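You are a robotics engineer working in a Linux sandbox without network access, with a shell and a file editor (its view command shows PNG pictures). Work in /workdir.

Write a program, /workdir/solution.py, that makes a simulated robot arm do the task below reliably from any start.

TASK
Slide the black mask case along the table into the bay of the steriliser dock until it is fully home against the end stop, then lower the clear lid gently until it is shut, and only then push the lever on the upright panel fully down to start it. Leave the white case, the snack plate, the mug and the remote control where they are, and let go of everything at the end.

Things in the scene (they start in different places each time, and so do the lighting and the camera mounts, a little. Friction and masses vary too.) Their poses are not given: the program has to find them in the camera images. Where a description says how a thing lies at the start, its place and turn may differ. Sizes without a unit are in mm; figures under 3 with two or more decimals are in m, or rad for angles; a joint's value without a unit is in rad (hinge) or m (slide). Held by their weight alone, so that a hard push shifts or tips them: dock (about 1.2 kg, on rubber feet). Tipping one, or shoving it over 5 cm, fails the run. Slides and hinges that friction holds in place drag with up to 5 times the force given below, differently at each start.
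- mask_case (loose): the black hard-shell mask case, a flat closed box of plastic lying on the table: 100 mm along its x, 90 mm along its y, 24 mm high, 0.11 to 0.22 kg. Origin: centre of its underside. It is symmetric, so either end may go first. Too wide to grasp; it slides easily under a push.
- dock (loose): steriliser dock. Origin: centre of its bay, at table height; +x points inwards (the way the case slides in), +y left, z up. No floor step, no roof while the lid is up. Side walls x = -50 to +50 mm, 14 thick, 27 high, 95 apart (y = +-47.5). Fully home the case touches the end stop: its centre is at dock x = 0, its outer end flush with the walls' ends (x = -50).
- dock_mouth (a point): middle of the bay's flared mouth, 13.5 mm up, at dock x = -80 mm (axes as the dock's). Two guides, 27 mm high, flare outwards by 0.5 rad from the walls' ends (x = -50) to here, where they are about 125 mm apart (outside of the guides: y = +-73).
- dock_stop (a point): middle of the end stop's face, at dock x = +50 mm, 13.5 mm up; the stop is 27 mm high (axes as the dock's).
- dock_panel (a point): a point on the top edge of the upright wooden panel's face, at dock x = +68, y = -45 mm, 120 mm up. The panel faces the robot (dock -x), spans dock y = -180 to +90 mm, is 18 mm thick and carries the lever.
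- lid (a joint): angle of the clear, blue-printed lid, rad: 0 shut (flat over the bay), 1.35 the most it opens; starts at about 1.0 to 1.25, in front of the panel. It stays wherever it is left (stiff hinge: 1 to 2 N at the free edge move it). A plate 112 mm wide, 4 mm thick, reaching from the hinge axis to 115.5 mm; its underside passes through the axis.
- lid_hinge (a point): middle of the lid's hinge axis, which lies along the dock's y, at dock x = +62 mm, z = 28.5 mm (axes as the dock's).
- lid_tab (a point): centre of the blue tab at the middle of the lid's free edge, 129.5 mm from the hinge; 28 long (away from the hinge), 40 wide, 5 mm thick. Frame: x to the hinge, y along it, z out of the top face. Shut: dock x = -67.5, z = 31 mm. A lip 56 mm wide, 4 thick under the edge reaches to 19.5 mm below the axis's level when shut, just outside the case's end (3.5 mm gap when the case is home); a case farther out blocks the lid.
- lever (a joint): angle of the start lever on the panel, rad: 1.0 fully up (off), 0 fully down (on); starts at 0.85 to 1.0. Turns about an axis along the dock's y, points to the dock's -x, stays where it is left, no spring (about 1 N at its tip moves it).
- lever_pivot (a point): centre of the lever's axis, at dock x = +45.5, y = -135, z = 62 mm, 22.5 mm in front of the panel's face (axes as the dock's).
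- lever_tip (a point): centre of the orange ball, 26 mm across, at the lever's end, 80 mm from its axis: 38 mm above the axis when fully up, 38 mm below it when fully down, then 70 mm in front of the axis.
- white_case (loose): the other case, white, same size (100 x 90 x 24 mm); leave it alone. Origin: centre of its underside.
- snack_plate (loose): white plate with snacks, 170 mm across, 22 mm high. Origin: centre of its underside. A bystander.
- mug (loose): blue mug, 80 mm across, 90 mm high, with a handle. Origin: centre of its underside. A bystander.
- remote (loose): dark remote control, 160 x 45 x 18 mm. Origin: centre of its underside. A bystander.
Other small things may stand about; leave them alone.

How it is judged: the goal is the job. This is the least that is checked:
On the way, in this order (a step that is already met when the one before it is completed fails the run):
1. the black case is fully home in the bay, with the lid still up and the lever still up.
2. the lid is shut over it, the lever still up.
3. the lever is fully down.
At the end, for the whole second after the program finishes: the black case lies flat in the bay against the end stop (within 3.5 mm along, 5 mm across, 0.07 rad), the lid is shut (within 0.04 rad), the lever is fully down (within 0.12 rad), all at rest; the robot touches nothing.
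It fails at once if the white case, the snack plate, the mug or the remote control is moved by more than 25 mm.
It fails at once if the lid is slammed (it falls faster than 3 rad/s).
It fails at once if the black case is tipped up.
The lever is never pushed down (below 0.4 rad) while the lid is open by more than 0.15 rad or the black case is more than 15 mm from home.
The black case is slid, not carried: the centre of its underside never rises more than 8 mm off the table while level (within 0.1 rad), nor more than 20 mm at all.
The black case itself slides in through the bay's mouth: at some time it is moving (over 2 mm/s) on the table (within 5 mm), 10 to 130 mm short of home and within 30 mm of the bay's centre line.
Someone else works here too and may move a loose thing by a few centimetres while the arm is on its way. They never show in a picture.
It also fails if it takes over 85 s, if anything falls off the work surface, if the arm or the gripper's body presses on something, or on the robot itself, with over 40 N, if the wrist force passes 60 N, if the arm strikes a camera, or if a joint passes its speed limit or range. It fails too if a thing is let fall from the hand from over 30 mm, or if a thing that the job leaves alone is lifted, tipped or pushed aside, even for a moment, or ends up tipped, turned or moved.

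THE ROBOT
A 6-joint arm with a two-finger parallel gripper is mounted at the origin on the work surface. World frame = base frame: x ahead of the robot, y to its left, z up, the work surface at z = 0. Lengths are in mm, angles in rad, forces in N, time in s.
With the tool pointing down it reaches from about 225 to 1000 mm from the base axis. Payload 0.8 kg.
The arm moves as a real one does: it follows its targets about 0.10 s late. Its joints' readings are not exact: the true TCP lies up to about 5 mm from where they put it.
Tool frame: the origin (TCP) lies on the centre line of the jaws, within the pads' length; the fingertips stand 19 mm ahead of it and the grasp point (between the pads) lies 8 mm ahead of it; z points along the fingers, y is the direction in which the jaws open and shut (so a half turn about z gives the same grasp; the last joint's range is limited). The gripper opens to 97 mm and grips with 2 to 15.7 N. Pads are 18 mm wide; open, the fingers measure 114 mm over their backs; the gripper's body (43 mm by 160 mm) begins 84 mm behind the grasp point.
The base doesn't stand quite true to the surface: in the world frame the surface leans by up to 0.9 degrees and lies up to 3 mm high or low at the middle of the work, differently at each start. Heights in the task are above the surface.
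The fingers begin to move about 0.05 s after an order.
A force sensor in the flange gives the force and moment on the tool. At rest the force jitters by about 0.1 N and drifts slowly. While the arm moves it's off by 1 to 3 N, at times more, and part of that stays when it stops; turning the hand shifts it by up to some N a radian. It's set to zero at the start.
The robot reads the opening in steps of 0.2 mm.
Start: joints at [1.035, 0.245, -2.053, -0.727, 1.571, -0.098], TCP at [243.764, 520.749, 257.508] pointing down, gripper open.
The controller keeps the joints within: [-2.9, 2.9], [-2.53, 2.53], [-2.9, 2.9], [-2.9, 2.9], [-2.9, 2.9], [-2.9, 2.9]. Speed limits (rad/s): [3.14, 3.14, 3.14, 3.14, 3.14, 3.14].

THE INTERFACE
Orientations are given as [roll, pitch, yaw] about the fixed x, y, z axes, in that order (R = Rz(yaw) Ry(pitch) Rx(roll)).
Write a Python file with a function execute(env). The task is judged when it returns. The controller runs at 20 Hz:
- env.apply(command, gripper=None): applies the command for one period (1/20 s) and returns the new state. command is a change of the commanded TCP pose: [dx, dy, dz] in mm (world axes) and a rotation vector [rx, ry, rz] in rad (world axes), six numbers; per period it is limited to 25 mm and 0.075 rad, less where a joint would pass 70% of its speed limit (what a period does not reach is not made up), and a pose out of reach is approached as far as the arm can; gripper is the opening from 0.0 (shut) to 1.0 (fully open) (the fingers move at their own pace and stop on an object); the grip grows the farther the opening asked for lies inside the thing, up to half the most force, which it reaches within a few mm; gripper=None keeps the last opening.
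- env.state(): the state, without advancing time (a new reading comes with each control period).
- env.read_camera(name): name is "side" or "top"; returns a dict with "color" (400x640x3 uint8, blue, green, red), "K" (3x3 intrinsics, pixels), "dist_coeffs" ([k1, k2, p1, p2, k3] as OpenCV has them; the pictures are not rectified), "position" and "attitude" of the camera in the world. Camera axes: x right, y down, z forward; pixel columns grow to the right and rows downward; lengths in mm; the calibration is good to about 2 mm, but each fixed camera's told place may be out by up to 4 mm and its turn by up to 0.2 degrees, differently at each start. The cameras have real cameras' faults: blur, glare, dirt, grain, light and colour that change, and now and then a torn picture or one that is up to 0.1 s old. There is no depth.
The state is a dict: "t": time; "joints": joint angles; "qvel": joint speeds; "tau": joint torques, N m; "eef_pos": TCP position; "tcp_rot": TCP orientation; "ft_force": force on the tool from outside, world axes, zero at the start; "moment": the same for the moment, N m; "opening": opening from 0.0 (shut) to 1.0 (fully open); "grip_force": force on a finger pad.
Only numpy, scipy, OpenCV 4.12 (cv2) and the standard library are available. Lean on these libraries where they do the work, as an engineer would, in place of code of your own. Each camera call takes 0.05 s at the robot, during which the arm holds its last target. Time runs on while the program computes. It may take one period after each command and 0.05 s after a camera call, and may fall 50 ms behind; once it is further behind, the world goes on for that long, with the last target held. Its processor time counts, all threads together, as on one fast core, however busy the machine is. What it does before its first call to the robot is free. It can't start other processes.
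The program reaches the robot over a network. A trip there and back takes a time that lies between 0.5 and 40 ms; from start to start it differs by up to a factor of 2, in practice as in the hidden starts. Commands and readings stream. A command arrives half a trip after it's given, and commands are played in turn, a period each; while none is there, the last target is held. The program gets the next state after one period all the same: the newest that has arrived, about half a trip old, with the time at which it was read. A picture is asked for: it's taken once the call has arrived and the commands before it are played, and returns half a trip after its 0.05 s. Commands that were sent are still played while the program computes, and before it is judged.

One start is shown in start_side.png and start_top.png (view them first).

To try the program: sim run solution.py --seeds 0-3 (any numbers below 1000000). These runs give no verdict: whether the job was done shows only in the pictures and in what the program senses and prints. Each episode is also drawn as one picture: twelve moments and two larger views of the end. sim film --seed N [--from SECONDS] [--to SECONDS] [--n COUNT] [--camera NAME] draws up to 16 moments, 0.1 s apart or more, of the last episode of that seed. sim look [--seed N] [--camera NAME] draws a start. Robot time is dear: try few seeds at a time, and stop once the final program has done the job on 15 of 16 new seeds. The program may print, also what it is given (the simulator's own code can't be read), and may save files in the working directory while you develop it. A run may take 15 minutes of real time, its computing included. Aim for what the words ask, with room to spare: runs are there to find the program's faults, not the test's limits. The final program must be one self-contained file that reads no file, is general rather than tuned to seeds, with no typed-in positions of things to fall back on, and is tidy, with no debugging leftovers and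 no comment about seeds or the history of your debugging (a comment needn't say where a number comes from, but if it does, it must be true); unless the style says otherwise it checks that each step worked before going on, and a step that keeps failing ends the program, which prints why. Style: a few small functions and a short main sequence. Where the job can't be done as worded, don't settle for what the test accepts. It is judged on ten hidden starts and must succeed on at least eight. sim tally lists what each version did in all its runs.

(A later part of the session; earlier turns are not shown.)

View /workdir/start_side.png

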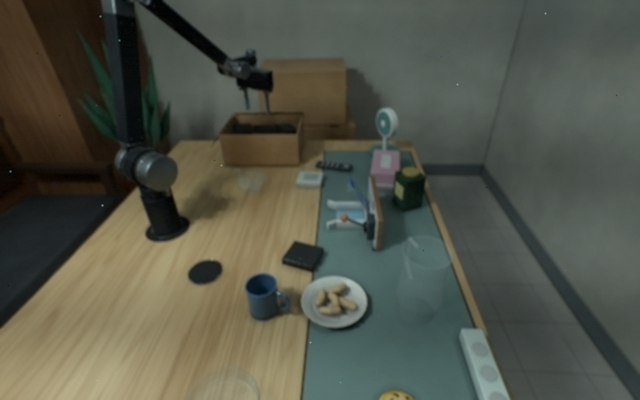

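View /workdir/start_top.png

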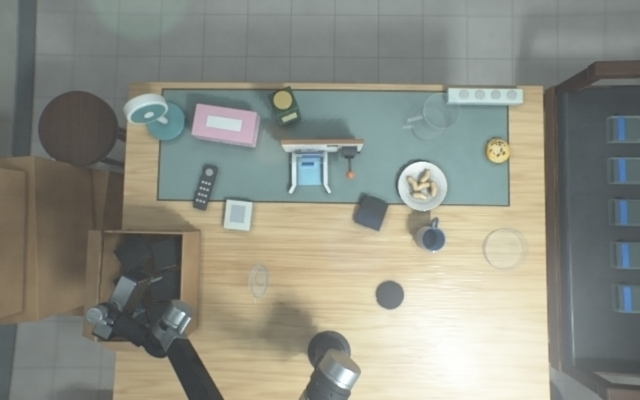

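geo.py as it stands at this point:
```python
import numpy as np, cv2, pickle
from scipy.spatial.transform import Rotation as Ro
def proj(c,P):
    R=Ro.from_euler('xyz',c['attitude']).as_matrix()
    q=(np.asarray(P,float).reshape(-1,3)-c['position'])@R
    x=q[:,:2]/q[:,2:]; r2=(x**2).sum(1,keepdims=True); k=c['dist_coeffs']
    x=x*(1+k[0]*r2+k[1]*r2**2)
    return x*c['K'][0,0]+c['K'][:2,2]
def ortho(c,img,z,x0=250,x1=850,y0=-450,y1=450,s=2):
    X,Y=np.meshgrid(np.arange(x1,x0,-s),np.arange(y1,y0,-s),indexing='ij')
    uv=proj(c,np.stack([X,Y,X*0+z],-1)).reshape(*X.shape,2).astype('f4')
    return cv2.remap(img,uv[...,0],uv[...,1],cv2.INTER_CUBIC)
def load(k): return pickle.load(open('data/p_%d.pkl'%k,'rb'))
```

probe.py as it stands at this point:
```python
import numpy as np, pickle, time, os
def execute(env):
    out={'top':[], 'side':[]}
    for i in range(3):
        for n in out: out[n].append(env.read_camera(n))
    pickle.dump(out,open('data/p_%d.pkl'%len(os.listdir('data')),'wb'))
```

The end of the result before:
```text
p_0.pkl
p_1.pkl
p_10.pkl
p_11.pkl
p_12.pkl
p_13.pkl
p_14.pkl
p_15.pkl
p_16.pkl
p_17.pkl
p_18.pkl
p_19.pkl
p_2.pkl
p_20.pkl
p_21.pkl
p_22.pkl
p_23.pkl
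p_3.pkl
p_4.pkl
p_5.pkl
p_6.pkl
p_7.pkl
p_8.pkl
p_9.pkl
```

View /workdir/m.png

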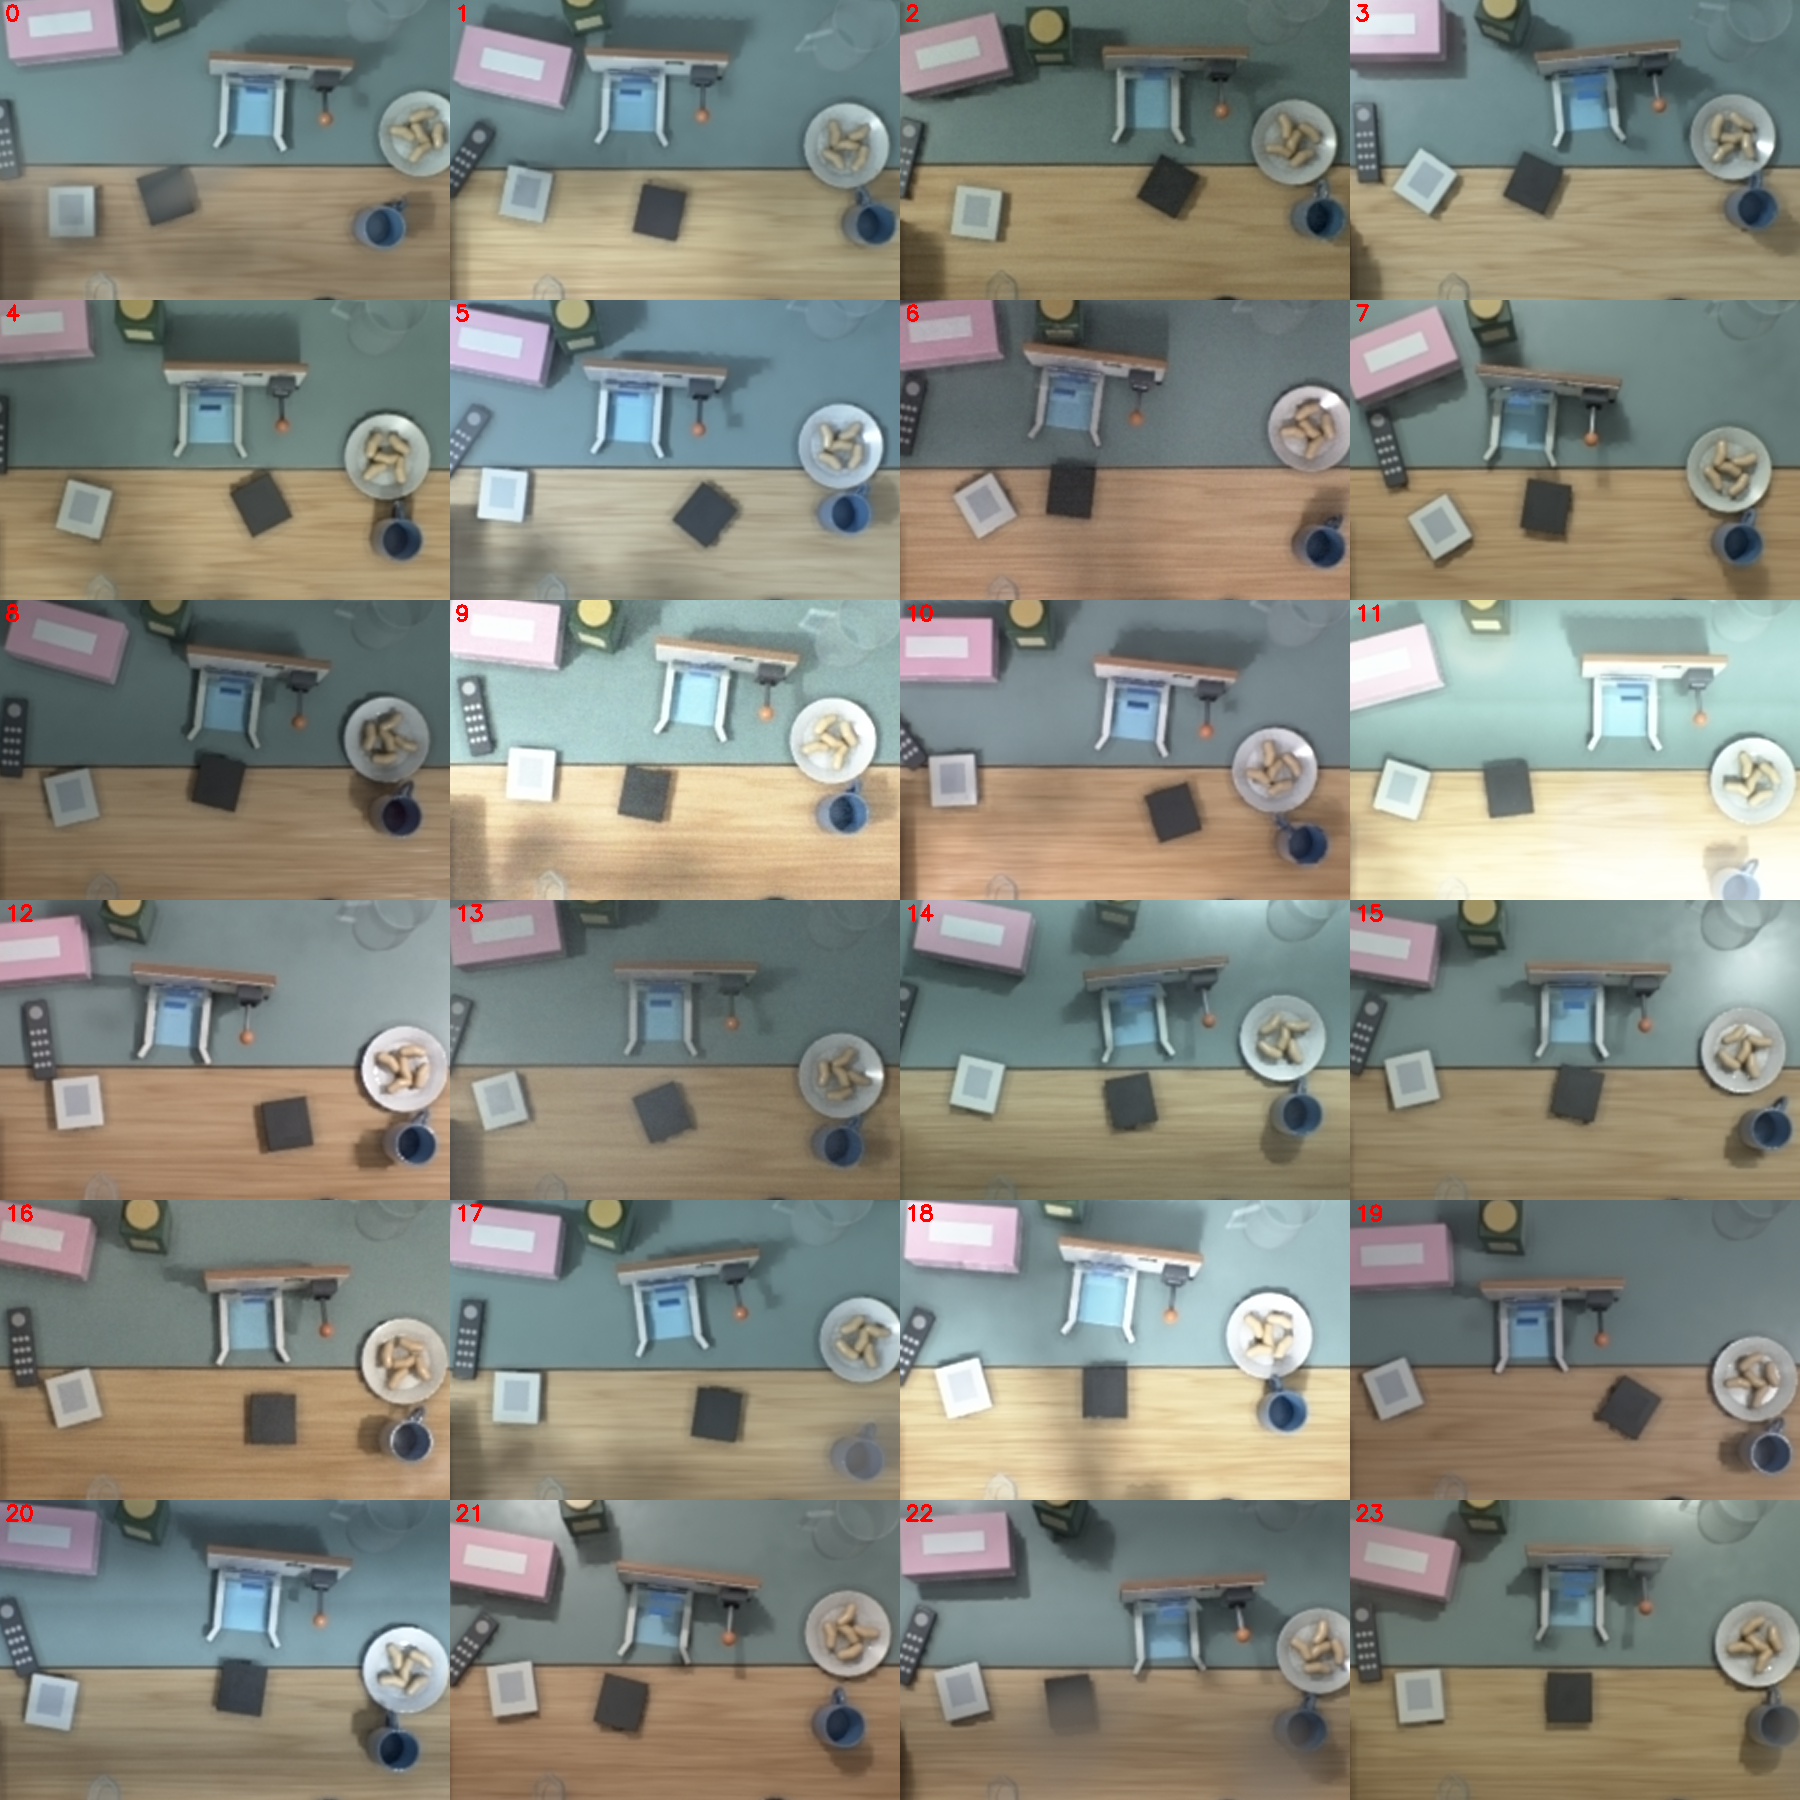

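```bash
cd /workdir; cat > vis.py <<'E'
import cv2
import numpy as np
from scipy.optimize import least_squares
from scipy.spatial.transform import Rotation

cv2.setNumThreads(1)
CASE_L, CASE_W, CASE_H = 100.0, 90.0, 24.0
MAP_STEP = 3.0

class Failure(Exception):
    pass

def wrap(angle, period=2 * np.pi):
    return (angle + period / 2) % period - period / 2

def place(pose, points):
    """Points given in the frame of a pose (x, y, yaw), in the parent frame."""
    out = np.array(points, float)
    c, s = np.cos(pose[2]), np.sin(pose[2])
    out[..., :2] = out[..., :2] @ [[c, s], [-s, c]] + pose[:2]
    return out

def compose(frame, pose):
    return place(frame, pose) + [0, 0, frame[2]]

def relative(frame, pose):
    return place([0, 0, -frame[2]], np.subtract(pose, frame))

class View:
    def __init__(self, shots):
        cam = shots[0]
        self.image = np.median([s["color"] for s in shots], axis=0).astype(np.float32)
        self.eye = np.asarray(cam["position"], float)
        self.rot = Rotation.from_euler("xyz", cam["attitude"]).as_matrix()
        self.K, self.dist = np.asarray(cam["K"], float), np.asarray(cam["dist_coeffs"], float)

    def pixels(self, points):
        local = (np.reshape(points, (-1, 3)) - self.eye) @ self.rot
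        uv = cv2.projectPoints(local, np.zeros(3), np.zeros(3), self.K, self.dist)[0]
        return uv.reshape(*np.shape(points)[:-1], 2).astype(np.float32)

    def colours(self, points):
        return cv2.remap(self.image, self.pixels(points), None, cv2.INTER_CUBIC, borderMode=cv2.BORDER_REPLICATE)

def grid(xs, ys, z):
    x, y = np.meshgrid(np.arange(xs[0], xs[1]+.1, MAP_STEP), np.arange(ys[0], ys[1]+.1, MAP_STEP), indexing="ij")
    return np.dstack([x, y, np.full_like(x, z)])

def best_matches(plane, points, template, half, yaws, count):
    """Poses at which template(x, y) correlates best with a rectified picture."""
    cells = grid((-half, half), (-half, half), 0)
    scores = []
    for yaw in yaws:
        local = place([0, 0, -yaw], cells)
        pattern = template(local[..., 0], local[..., 1]).astype(np.float32)
        pattern[pattern < 0] *= pattern[pattern > 0].sum() / -pattern[pattern < 0].sum()
        scores.append(cv2.filter2D(plane, -1, pattern / np.abs(pattern).sum()))
    score, which = np.max(scores, axis=0), np.argmax(scores, axis=0)
    poses = []
    for _ in range(count):
        i = np.unravel_index(score.argmax(), score.shape)
        poses.append(np.array([*points[i][:2], yaws[which[i]]]))
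        score[np.linalg.norm(points - points[i], axis=2) < 40] = -np.inf
    return poses

def edge(a, b, z):
    """Sample points (x, y, z, nx, ny) along an edge; the normal points to the right of a -> b."""
    d = np.subtract(b, a)
    length = np.linalg.norm(d)
    n = max(2, int(length / 4))
    xy = a + np.outer(np.linspace(4, length - 4, n) / length, d)
    return np.c_[xy, np.tile([z, d[1] / length, -d[0] / length], (n, 1))]

def fit_edges(view, pose, edges, shade):
    """Refine a pose so that the edges lie where shade(colour) falls fastest along their normals."""
    for reach in (9.0, 5.0, 4.0):
        offsets = np.arange(-reach - 1, reach + 1.1, 0.5)
        base = place(pose, edges[:, :3])
        normal = place([0, 0, pose[2]], np.c_[edges[:, 3:], np.zeros(len(edges))])
        profile = shade(view.colours(base[:, None] + offsets[:, None] * normal[:, None]))
        profile = cv2.GaussianBlur(profile, (0, 0), sigmaX=2.0, sigmaY=0.5)
        fall = (profile[:, :-4] - profile[:, 4:])
        found, strength = offsets[2:-2][fall.argmax(axis=1)], fall.max(axis=1)
        weight = np.sqrt(np.clip(strength / max(np.median(strength), 1e-6), 0, 1))
        def miss(p):
            return ((place(p, edges[:, :3]) - base) * normal).sum(axis=1) - found
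        pose = least_squares(lambda p: weight * miss(p), pose, loss="cauchy", f_scale=1.5, x_scale=[1, 1, .02]).x
    return pose, np.mean((np.abs(miss(pose)) < 2.0) & (weight > 0.45)), miss(pose)

def dock_template(x, y):
    off = np.abs(np.abs(y) - 54.5 - np.clip(-50 - x, 0, None) * np.tan(0.5))
    along = (x > -82) & (x < 45)
    return along * ((off < 6) * 1.0 - ((off > 10) & (off < 22)))

def dock_edges():
    parts = []
    for s in (1, -1):
        inner = [(-80, 62.5 * s), (-50, 47.5 * s), (20, 47.5 * s)]
        outer = [(20, 61.5 * s), (-54, 61.5 * s), (-86, 74.5 * s)]
        for line in (inner, outer):
            line = line[::s]
            parts += [edge(a, b, 27) for a, b in zip(line, line[1:])]
        parts.append(edge(*[(-86, 74.5 * s), (-80, 62.5 * s)][::s], 27))
    parts.append(edge((86, -180), (86, 90), 120))
    return np.vstack(parts)

def red(c):
    return np.ascontiguousarray(c[..., 2])

def find_dock(view):
    points = grid((350, 900), (-350, 350), 27)
    plane = np.log(np.clip(red(view.colours(points)), 0, None) + 20)
    guesses = best_matches(plane, points, dock_template, 120, np.arange(-0.8, 0.81, 0.08), 3)
    fits = [fit_edges(view, g, dock_edges(), red) for g in guesses]
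    return max(fits, key=lambda f: f[1]), fits

def case_template(x, y):
    out = np.maximum(np.abs(x), np.abs(y)) - (CASE_L + CASE_W) / 4
    return ((out < -3) & (out > -18)) * 1.0 - ((out > 3) & (out < 15))

def case_edges(view, pose):
    """The case's outline as the camera sees it: the lower edge of each side that faces the camera."""
    corners = np.array([(1, -1), (1, 1), (-1, 1), (-1, -1), (1, -1)]) * [CASE_L / 2, CASE_W / 2]
    edges = np.vstack([edge(a, b, CASE_H) for a, b in zip(corners, corners[1:])])
    eye = relative(pose, [*view.eye[:2], 0])[:2]
    edges[((eye - edges[:, :2]) * edges[:, 3:]).sum(axis=1) > 0, 2] = 0
    return edges

def dark(c):
    return -np.log(np.clip(c.mean(axis=-1), 0, None) + 20)

def find_case(view, dock):
    points = place(dock, grid((-400, 60), (-360, 360), CASE_H))
    guesses = best_matches(dark(view.colours(points)), points, case_template, 90, np.arange(0, np.pi / 2, 0.1), 3)
    fits = []
    for g in guesses:
        for turn in (0, np.pi / 2):
            p = g + [0, 0, dock[2] + turn]
            fits.append(fit_edges(view, p, case_edges(view, p), dark))
    return max(fits, key=lambda f: f[1]), fits
E
cat > tv.py <<'E'
from vis import *
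import geo,time
im=[]
for k in range(24):
  d=geo.load(k); t=time.process_time(); v=View(d['top'][:3]); (D,q,m),fs=find_dock(v); t1=time.process_time(); (C,qc,mc),fc=find_case(v,D); t2=time.process_time()
  C[2]=wrap(C[2],np.pi)
  E=case_edges(v,C)
  print(k,D.round(2),np.round([f[1] for f in fs],2),C.round(2),np.round([f[1] for f in fc],2),relative(D,C).round(2),'%.2f %.2f'%(t1-t,t2-t1), 'dL dW',-2*np.median(mc[abs(E[:,3])>.5]).round(1),-2*np.median(mc[abs(E[:,4])>.5]).round(1))
  o=cv2.resize(v.image.astype('u1'),None,fx=4,fy=4,interpolation=cv2.INTER_CUBIC)
  for P in (place(D,dock_edges()[:,:3]),place(C,E[:,:3])):
    for u in v.pixels(P): cv2.circle(o,tuple(int(round(x)) for x in u*4+1.5),1,(0,0,255),-1)
  c=(v.pixels(np.array([[540,-10,0.]]))[0]*4).astype(int)
  im.append(o[c[1]-270:c[1]+230,c[0]-240:c[0]+240])
for j in (0,1): cv2.imwrite('m%d.png'%j,np.vstack([np.hstack(im[i:i+4]) for i in range(12*j,12*j+12,4)]))
E
OMP_NUM_THREADS=1 OPENBLAS_NUM_THREADS=1 python3 -c "
import numpy as np; np.set_printoptions(suppress=True,linewidth=200); exec(open('tv.py').read())"
```

View /workdir/m0.png

```text
0 [632.07 -52.28  -0.06] [0.85 0.5  0.41] [460.18 120.21   0.32] [0.49 0.45 0.44 0.47 0.78 0.57] [-181.81  162.      0.38] 0.41 0.34 dL dW -0.0 -0.0
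1 [641.1   84.12  -0.05] [0.91 0.51 0.39] [426.27  31.1   -0.22] [0.51 1.   0.52 0.57 0.41 0.48] [-212.11  -63.04   -0.17] 0.60 0.31 dL dW -1.0 -1.0
2 [644.08 -45.23  -0.02] [0.74 0.54 0.5 ] [478.22 -86.48  -0.53] [0.52 0.91 0.43 0.44 0.59 0.52] [-165.1   -44.17   -0.51] 0.45 0.27 dL dW -1.0 -2.0
3 [644.8  -18.87   0.11] [0.66 0.46 0.41] [484.78  83.49  -0.44] [0.52 0.89 0.46 0.47 0.49 0.48] [-147.58  119.6    -0.55] 0.41 0.28 dL dW -1.0 -1.0
4 [616.01  29.11  -0.02] [0.91 0.5  0.37] [441.82 -71.22   0.48] [0.94 0.52 0.52 0.43 0.48 0.47] [-171.98 -104.06    0.5 ] 0.46 0.30 dL dW 0.8 -1.0
5 [618.36  90.83  -0.07] [0.85 0.47 0.39] [420.92 -59.56  -0.68] [0.51 0.46 0.71 0.96 0.51 0.48] [-185.89 -164.45   -0.61] 0.44 0.29 dL dW -1.0 -1.0
6 [646.49 110.89  -0.14] [0.95 0.58 0.37] [468.44 108.91  -0.11] [0.88 0.65 0.36 0.35 0.63 0.65] [-176.13  -26.13    0.02] 0.35 0.28 dL dW 0.8 -2.0
7 [604.91 103.28  -0.09] [0.71 0.46 0.51] [436.94  58.17  -0.17] [0.6  0.9  0.53 0.46 0.63 0.62] [-163.42  -59.55   -0.08] 0.38 0.24 dL dW 0.0 -0.0
8 [641.02  -4.4   -0.12] [0.85 0.43 0.5 ] [486.53  13.87  -0.24] [0.57 0.83 0.41 0.46 0.51 0.5 ] [-155.57   -0.5    -0.12] 0.42 0.25 dL dW 0.2 0.2
9 [654.7  -38.19  -0.13] [0.84 0.5  0.47] [463.43  62.02  -0.19] [0.5  0.88 0.45 0.57 0.51 0.47] [-202.29   75.53   -0.07] 0.37 0.25 dL dW -0.0 -0.0
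10 [624.29 -20.    -0.11] [0.92 0.5  0.47] [425.81 -95.76   0.31] [0.39 0.5  0.98 0.57 0.5  0.5 ] [-188.67  -97.65    0.43] 0.35 0.32 dL dW -1.0 -1.0
11 [629.71 -98.56  -0.02] [0.88 0.18 0.45] [469.47 133.87   0.13] [0.85 0.54 0.78 0.61 0.57 0.43] [-163.87  229.89    0.15] 0.46 0.32 dL dW 0.0 -2.0
12 [613.37  94.62  -0.09] [0.57 0.38 0.47] [ 400.29 -108.25    0.16] [0.71 0.5  0.51 0.55 0.47 0.52] [-193.56 -221.57    0.25] 0.49 0.33 dL dW -1.0 0.0
13 [620.5   29.5   -0.02] [0.69 0.61 0.46] [425.82  26.42   0.39] [0.56 0.44 0.94 0.59 0.47 0.48] [-194.61   -6.23    0.41] 0.58 0.31 dL dW 0.0 -0.0
14 [616.39 -16.98   0.11] [0.61 0.54 0.34] [448.93 -10.88   0.2 ] [0.79 0.55 0.3  0.31 0.6  0.55] [-165.74   24.69    0.09] 0.43 0.36 dL dW 0.0 0.0
15 [617.05   5.99  -0.02] [0.57 0.47 0.35] [464.3   -3.12  -0.24] [0.44 0.44 0.56 0.62 0.39 0.72] [-152.52  -12.38   -0.22] 0.37 0.30 dL dW 2.0 1.0
16 [602.71 -52.12   0.03] [0.83 0.45 0.35] [412.75 -83.48   0.01] [0.4  0.53 0.67 0.68 0.48 0.59] [-190.89  -25.09   -0.03] 0.47 0.39 dL dW 0.8 0.0
17 [624.64  15.76   0.11] [0.85 0.46 0.35] [421.93 -83.41  -0.15] [0.64 0.85 0.46 0.49 0.54 0.43] [-212.73  -75.3    -0.27] 0.48 0.25 dL dW -0.0 -1.0
18 [653.09  45.77  -0.13] [0.91 0.49 0.43] [467.57  41.03   0.  ] [0.94 0.53 0.54 0.55 0.79 0.56] [-183.29  -29.1     0.13] 0.52 0.25 dL dW 1.2 -1.0
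19 [583.67  87.71   0.02] [0.88 0.5  0.5 ] [ 435.28 -107.76   -0.56] [0.45 0.45 0.56 0.79 0.5  0.51] [-151.37 -193.17   -0.57] 0.49 0.27 dL dW 0.0 1.2
20 [641.51 -42.41  -0.1 ] [0.88 0.46 0.35] [473.87 -33.    -0.15] [0.65 0.84 0.4  0.32 0.43 0.35] [-167.73   -7.6    -0.05] 0.49 0.30 dL dW 1.0 -0.0
21 [611.68  33.46  -0.13] [0.89 0.52 0.43] [445.17 108.11  -0.25] [0.38 0.37 0.52 0.74 0.61 0.53] [-174.55   53.19   -0.13] 0.53 0.30 dL dW 1.0 1.2
22 [587.83 -81.74   0.06] [0.81 0.37 0.42] [448.25 111.01   0.13] [0.44 0.53 0.85 0.64 0.45 0.66] [-127.91  200.68    0.07] 0.47 0.26 dL dW 0.0 1.0
23 [649.39   5.75  -0.02] [0.56 0.5  0.38] [455.47  12.61  -0.01] [0.88 0.44 0.63 0.55 0.46 0.44] [-194.02    2.59    0.02] 0.61 0.25 dL dW -1.0 0.0
```

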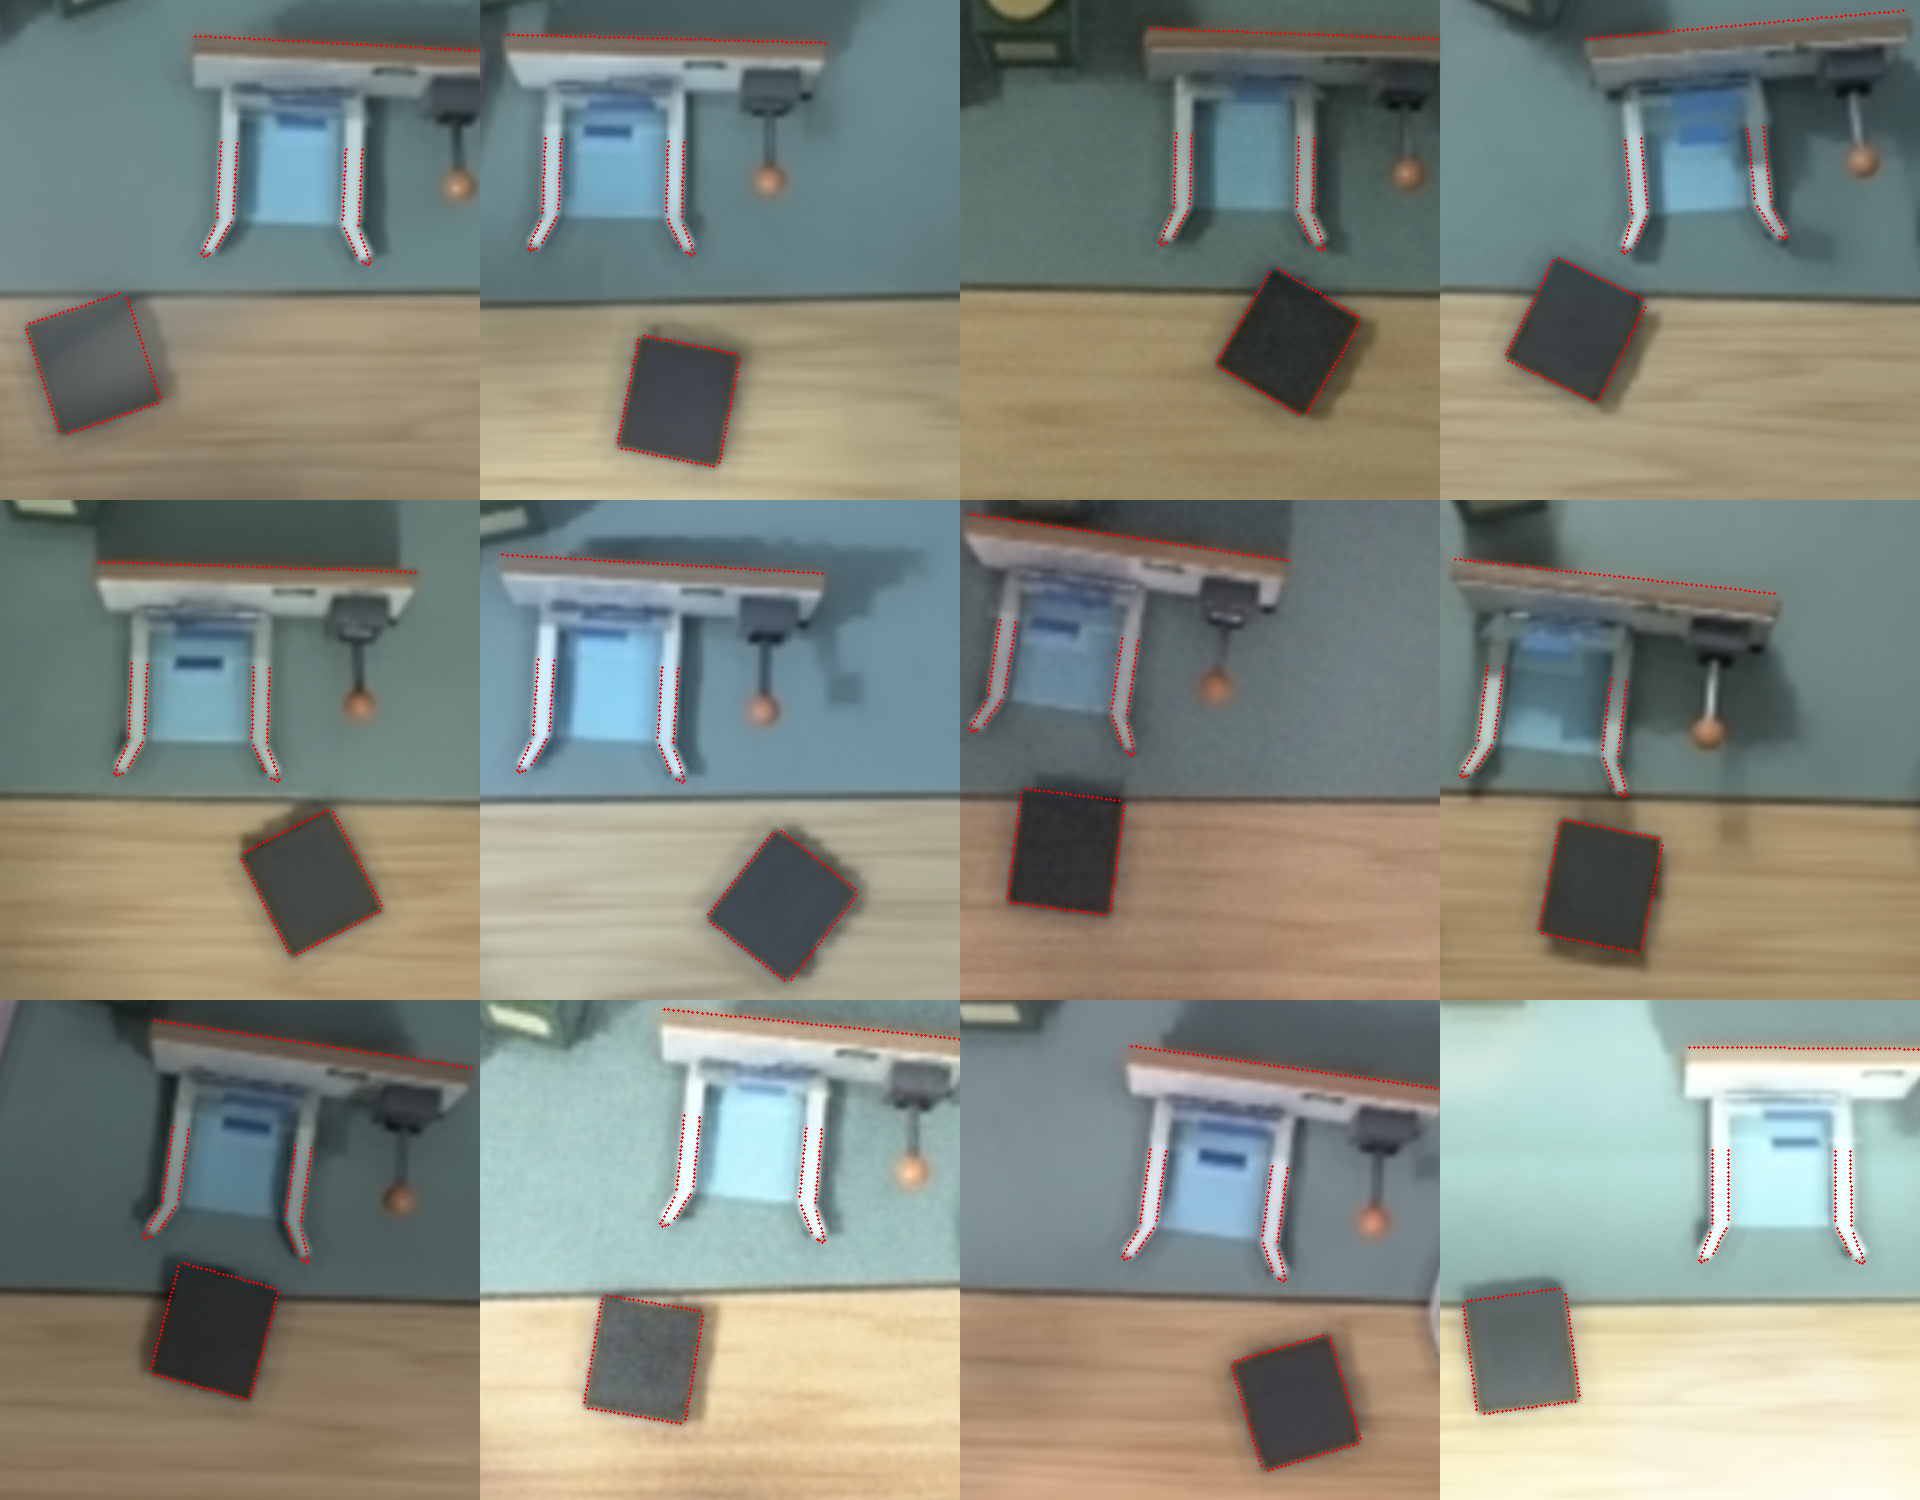

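```bash
cd /workdir; cat > arm.py <<'E'

DT = 0.05
TIP = 19.0

class Arm:
    def __init__(self, env):
        self.env = env
        self.state = env.state()
        self.target = self.tips()
        self.rot = Rotation.from_euler("xyz", self.state["tcp_rot"])
        self.zero = np.zeros(3)
        self.log=[]

    def tips(self):
        rot = Rotation.from_euler("xyz", self.state["tcp_rot"])
        return np.r_[self.state["eef_pos"] + rot.apply([0, 0, TIP]), self.state["tcp_rot"][2]]

    def force(self):
        return self.state["ft_force"] - self.zero

    def step(self, target, gap=None):
        rot = Rotation.from_euler("xyz", [np.pi, 0, target[3]])
        command = np.r_[target[:3] - self.target[:3], (rot * self.rot.inv()).as_rotvec()]
        self.state = self.env.apply(command, gripper=None if gap is None else gap / 97)
        self.target, self.rot = np.array(target, float), rot
        self.log.append(np.r_[self.state['t'],self.target,self.tips(),self.force(),self.state['moment'],self.state['opening']*97])

    def rest(self, seconds=0.3):
        forces = []
        for _ in range(round(seconds / DT)):
            self.step(self.target)
            forces.append(self.state["ft_force"])
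        return np.mean(forces[-3:], axis=0)

    def move(self, goal, speed=250, gap=None):
        start = self.target
        span = max(np.linalg.norm(goal[:3] - start[:3]) / speed, abs(goal[3] - start[3]) / 0.8, 0.25)
        n = int(np.ceil(span * np.pi / 2 / DT))
        for i in range(1, n + 1):
            self.step(start + (goal - start) * (1 - np.cos(np.pi * i / n)) / 2, gap)
E
cat > p2.py <<'E'

import pickle
def execute(env):
    np.set_printoptions(suppress=True,precision=2,linewidth=200)
    a=Arm(env); shots=[]
    def look():
        s=[env.read_camera('top') for _ in range(3)]; shots.append((s[0],env.read_camera('side'),a.tips()))
        return View(s)
    v=look(); D=find_dock(v)[0][0]; C=find_case(v,D)[0][0]; C[2]=wrap(C[2],np.pi); print(D,C)
    a.move(np.array([300,C[1],200,0]),gap=62); a.move(np.array([300,C[1],80,0])); a.rest(); look()
    a.move(np.r_[C[:2],40,C[2]]); a.zero=a.rest(.5); look()
    n0=len(a.log)
    while a.force()[2]<4 and a.target[2]>10: a.step(a.target+[0,0,-.5,0])
    def hold(p):
        a.step(np.r_[p[:2],a.target[2]+np.clip(.02*(a.force()[2]-10),-.5,.5),p[2]])
    for i in range(10): hold(C)
    G=compose(D,[-190,0,0])
    M=np.r_[G[:2],C[2]]
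    for u in np.linspace(0,1,40): hold(C+(M-C)*u)
    for u in np.linspace(0,1,30): hold(M+(G-M)*u)
    for i in range(5): hold(G)
    a.move(a.target+[0,0,30,0]); a.rest()
    for r in a.log[n0::2]: print(r)
    a.move(a.target+[-140,0,20,0],gap=0); a.rest(); v=look(); C2=find_case(v,D)[0][0]; print(G,C2)
    a.move(np.array([400,-300,250,0]),gap=30);a.move(np.array([580,-640,440,0]),gap=30); a.rest(); look()
    a.move(np.array([580,-640,440,-1.5]),gap=30); a.rest(); look()
    pickle.dump(shots,open('shots.pkl','wb'))
E
cat vis.py arm.py p2.py > probe.py; sim run probe.py --seeds 4
python3 -c "
import pickle,cv2,numpy as np
s=pickle.load(open('shots.pkl','rb'))
cv2.imwrite('m.png',np.vstack([np.hstack([s[i][0]['color'] for i in (1,2,3)]),np.hstack([s[i][1]['color'] for i in (2,4,5)])]))"
```

View /workdir/m.png

```text
seed 4: ran (26.1 s, 0.76 s of it while the program computed)
  peaks (forces smoothed over 0.04 s; joint_speed as a share of its limit): {'wrist_N': 12.64, 'joint_speed': 0.49}
  printed:
    [615.97  29.1   -0.02] [441.81 -71.2    0.48]
    [  7.88 441.81 -71.2   39.5    0.48 442.09 -70.71  40.8    0.48   0.14   0.01  -0.54   0.11   0.01  -0.02  61.97]
    [  7.97 441.81 -71.2   38.5    0.48 441.89 -70.64  40.29   0.48  -0.09   0.41  -0.66   0.11   0.01  -0.02  61.97]
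    [  8.07 441.81 -71.2   37.5    0.48 441.53 -70.54  39.02   0.48   0.08  -0.07  -0.37   0.11   0.01  -0.03  61.97]
    [  8.18 441.81 -71.2   36.5    0.48 441.75 -70.61  38.09   0.48  -0.07  -0.13  -0.15   0.11   0.01  -0.02  61.97]
    [  8.28 441.81 -71.2   35.5    0.48 441.9  -70.65  37.18   0.48   0.33   0.63   0.2    0.11   0.01  -0.03  61.97]
    [  8.38 441.81 -71.2   34.5    0.48 442.01 -70.68  36.26   0.48   0.04   0.44  -0.01   0.1    0.01  -0.02  61.97]
    [  8.47 441.81 -71.2   33.5    0.48 442.08 -70.7   35.32   0.48  -0.14   0.35   0.07   0.1    0.01  -0.03  61.97]
    [  8.57 441.81 -71.2   32.5    0.48 442.13 -70.72  34.36   0.48  -0.15  -0.14  -0.33   0.1    0.01  -0.02  61.97]
    [  8.68 441.81 -71.2   31.5    0.48 442.16 -70.72  33.38   0.48   0.2   -0.5    0.14   0.09   0.01  -0.02  61.97]
    [  8.78 441.81 -71.2   30.5    0.48 442.17 -70.73  32.4    0.48   0.27  -0.26   0.28   0.09   0.01  -0.02  61.97]
    [  8.88 441.81 -71.2   29.5    0.48 442.17 -70.73  31.41   0.48   0.06  -0.65   0.26   0.09   0.01  -0.03  61.97]
    [  8.97 441.81 -71.2   28.9    0.48 442.63 -70.9   30.89   0.48  -1.76   0.51   7.46   0.02   0.3   -0.06  61.97]
    [  9.07 441.81 -71.2   28.84   0.48 443.06 -71.05  30.83   0.48  -2.47   0.56  10.08  -0.03   0.35  -0.07  61.97]
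    [  9.18 441.81 -71.2   28.85   0.48 443.1  -71.07  30.82   0.48  -2.35   0.88   9.97  -0.03   0.37  -0.07  61.97]
    [  9.28 441.81 -71.2   28.85   0.48 443.1  -71.06  30.82   0.48  -2.7    0.85  10.02  -0.03   0.37  -0.07  61.97]
    [  9.38 441.81 -71.2   28.85   0.48 443.1  -71.06  30.82   0.48  -2.56   0.95  10.15  -0.03   0.37  -0.07  61.97]
    [  9.47 441.81 -71.2   28.86   0.48 443.1  -71.06  30.82   0.48  -2.55   0.79  10.    -0.03   0.37  -0.07  61.97]
    [  9.57 441.   -65.85  28.86   0.48 443.15 -70.94  30.83   0.48  -1.04  -2.89   6.86  -0.5    0.14  -0.06  61.97]
    [  9.68 440.19 -60.5   28.66   0.48 443.84 -67.42  30.85   0.48   0.37  -1.24   2.63  -0.16   0.    -0.03  61.97]
    [  9.78 439.38 -55.15  28.36   0.48 444.95 -62.4   30.81   0.48   0.28  -1.54   3.51  -0.07   0.04  -0.02  61.97]
    [  9.88 438.57 -49.8   28.14   0.48 444.26 -56.87  30.78   0.48  -0.27  -2.89   8.14  -0.12   0.06  -0.01  61.97]
    [  9.97 437.76 -44.45  28.07   0.48 443.46 -51.44  30.77   0.48   0.81  -3.12   8.95  -0.11   0.06  -0.    61.97]
    [ 10.07 436.95 -39.09  28.02   0.48 442.77 -46.07  30.76   0.48   0.12  -2.79   8.58  -0.09   0.08  -0.01  61.97]
    [ 10.18 436.14 -33.74  27.98   0.48 442.03 -40.68  30.75   0.48   0.51  -2.84   9.28  -0.1    0.08  -0.01  61.97]
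    [ 10.28 435.33 -28.39  27.94   0.48 441.29 -35.29  30.74   0.48   0.09  -2.73   8.9   -0.11   0.1   -0.01  61.97]
    [ 10.38 434.52 -23.04  27.89   0.48 440.53 -29.9   30.73   0.48   0.2   -2.9    8.4   -0.11   0.1   -0.01  61.97]
    [ 10.47 433.71 -17.69  27.84   0.48 439.79 -24.51  30.72   0.48   0.35  -3.     9.67  -0.11   0.1   -0.01  61.97]
    [ 10.57 432.9  -12.33  27.81   0.48 439.07 -19.12  30.71   0.48   0.72  -3.     9.5   -0.11   0.09  -0.01  61.97]
    [ 10.68 432.09  -6.98  27.79   0.48 438.31 -13.72  30.7    0.48   0.59  -2.97  10.46  -0.11   0.09  -0.01  61.97]
    [ 10.78 431.28  -1.63  27.78   0.48 437.53  -8.31  30.69   0.48   0.54  -3.85   9.44  -0.13   0.1   -0.    61.97]
    [ 10.88 430.47   3.72  27.76   0.48 436.72  -2.9   30.68   0.48   0.41  -2.66  10.05  -0.11   0.08  -0.    61.97]
    [ 10.97 429.66   9.07  27.75   0.48 435.94   2.5   30.67   0.48   1.37  -2.44  10.48  -0.12   0.08  -0.    61.97]
    [ 11.07 428.85  14.42  27.78   0.48 435.14   7.92  30.66   0.48   0.57  -2.33  10.68  -0.12   0.09  -0.    61.97]
    [ 11.18 428.04  19.78  27.81   0.48 434.31  13.34  30.65   0.48   0.94  -3.17  10.61  -0.12   0.08  -0.    61.97]
    [ 11.28 427.23  25.13  27.84   0.48 433.48  18.76  30.63   0.48   0.33  -2.95  10.91  -0.11   0.09  -0.01  61.97]
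    [ 11.38 426.42  30.48  27.85   0.48 432.65  24.17  30.62   0.48  -0.44  -2.23  10.51  -0.11   0.09  -0.01  61.97]
    [ 11.47 426.01  33.16  27.87   0.48 431.82  29.6   30.61   0.48   1.51  -2.4    9.95  -0.12   0.08  -0.01  61.97]
    [ 11.57 426.01  33.16  27.86   0.45 431.24  32.96  30.6    0.48   0.14  -3.19  10.38  -0.14   0.18   0.04  61.97]
    [ 11.68 426.01  33.16  27.91   0.41 430.94  33.56  30.56   0.45   0.4   -1.4   12.18   0.18   0.28   0.09  61.97]
    [ 11.78 426.01  33.16  28.     0.38 430.9   33.83  30.56   0.42   0.33  -0.16  11.39   0.23   0.16   0.08  61.97]
    [ 11.88 426.01  33.16  28.06   0.34 430.9   33.95  30.56   0.39  -0.43  -0.42  11.71   0.22   0.07   0.08  61.97]
    [ 11.97 426.01  33.16  28.14   0.31 430.9   34.01  30.56   0.35   1.28   0.84  10.99   0.21   0.04   0.08  61.97]
    [ 12.07 426.01  33.16  28.18   0.27 430.9   34.03  30.56   0.32   0.69   0.86  11.06   0.14  -0.01   0.08  61.97]
    [ 12.18 426.01  33.16  28.22   0.24 430.9   34.03  30.56   0.28   0.28   1.58  11.01   0.1   -0.02   0.08  61.97]
    [ 12.28 426.01  33.16  28.24   0.2  430.9   34.03  30.57   0.25   0.96   1.43  10.86   0.02  -0.03   0.08  61.97]
    [ 12.38 426.01  33.16  28.3    0.17 430.9   34.02  30.56   0.21   0.82   1.28  11.76  -0.01  -0.04   0.06  61.97]
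    [ 12.47 426.01  33.16  28.34   0.13 430.91  34.01  30.57   0.18   0.86   1.21  10.77  -0.09  -0.08   0.06  61.97]
    [ 12.57 426.01  33.16  28.37   0.1  430.92  34.01  30.57   0.14   0.94   1.86  10.52  -0.13  -0.12   0.06  61.97]
    [ 12.68 426.01  33.16  28.39   0.07 430.96  34.01  30.59   0.11   2.75   2.35   9.82  -0.15  -0.36   0.07  61.97]
    [ 12.78 426.01  33.16  28.38   0.03 430.98  34.    30.6    0.07   2.82   1.47   9.98  -0.2   -0.4    0.08  61.97]
    [ 12.88 426.01  33.16  28.38  -0.   430.99  33.99  30.6    0.04   2.93   2.35  10.14  -0.19  -0.41   0.07  61.97]
    [ 12.97 426.01  33.16  28.4   -0.02 431.    33.98  30.61   0.     3.13   2.    10.9   -0.23  -0.43   0.07  61.97]
    [ 13.07 426.01  33.16  28.43  -0.02 431.01  33.97  30.62  -0.01   3.11   2.47  10.56  -0.24  -0.41   0.07  61.97]
    [ 13.18 426.01  33.16  28.45  -0.02 431.01  33.97  30.62  -0.02   3.11   2.29  10.58  -0.24  -0.41   0.07  61.97]
    [ 13.28 426.01  33.16  32.85  -0.02 431.02  33.97  30.62  -0.02   3.18   2.48  10.84  -0.24  -0.44   0.08  61.97]
    [ 13.38 426.01  33.16  43.45  -0.02 428.65  34.22  30.81  -0.02   0.35   3.51  -0.13   0.2   -0.    -0.06  61.97]
    [ 13.47 426.01  33.16  54.06  -0.02 426.04  34.35  37.97  -0.02   1.14   2.49  -0.15   0.18  -0.01  -0.06  61.97]
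    [ 13.57 426.01  33.16  58.45  -0.02 426.17  34.35  49.17  -0.02   0.63   3.21  -0.36   0.19  -0.02  -0.06  61.97]
    [ 13.68 426.01  33.16  58.45  -0.02 426.45  34.34  56.19  -0.02   0.11   3.46   0.36   0.19  -0.01  -0.06  61.97]
    [ 13.78 426.01  33.16  58.45  -0.02 426.42  34.34  57.7   -0.02   0.65   2.51  -0.55   0.18  -0.02  -0.06  61.97]
    [ 13.88 426.01  33.16  58.45  -0.02 426.32  34.34  57.83  -0.02   1.04   2.45  -0.69   0.19  -0.02  -0.06  61.97]
    [426.01  33.16  -0.02] [424.26  32.2    0.04]
seed 4 drawn, picture: /workdir/pics/film_25_4.png
1 run
```

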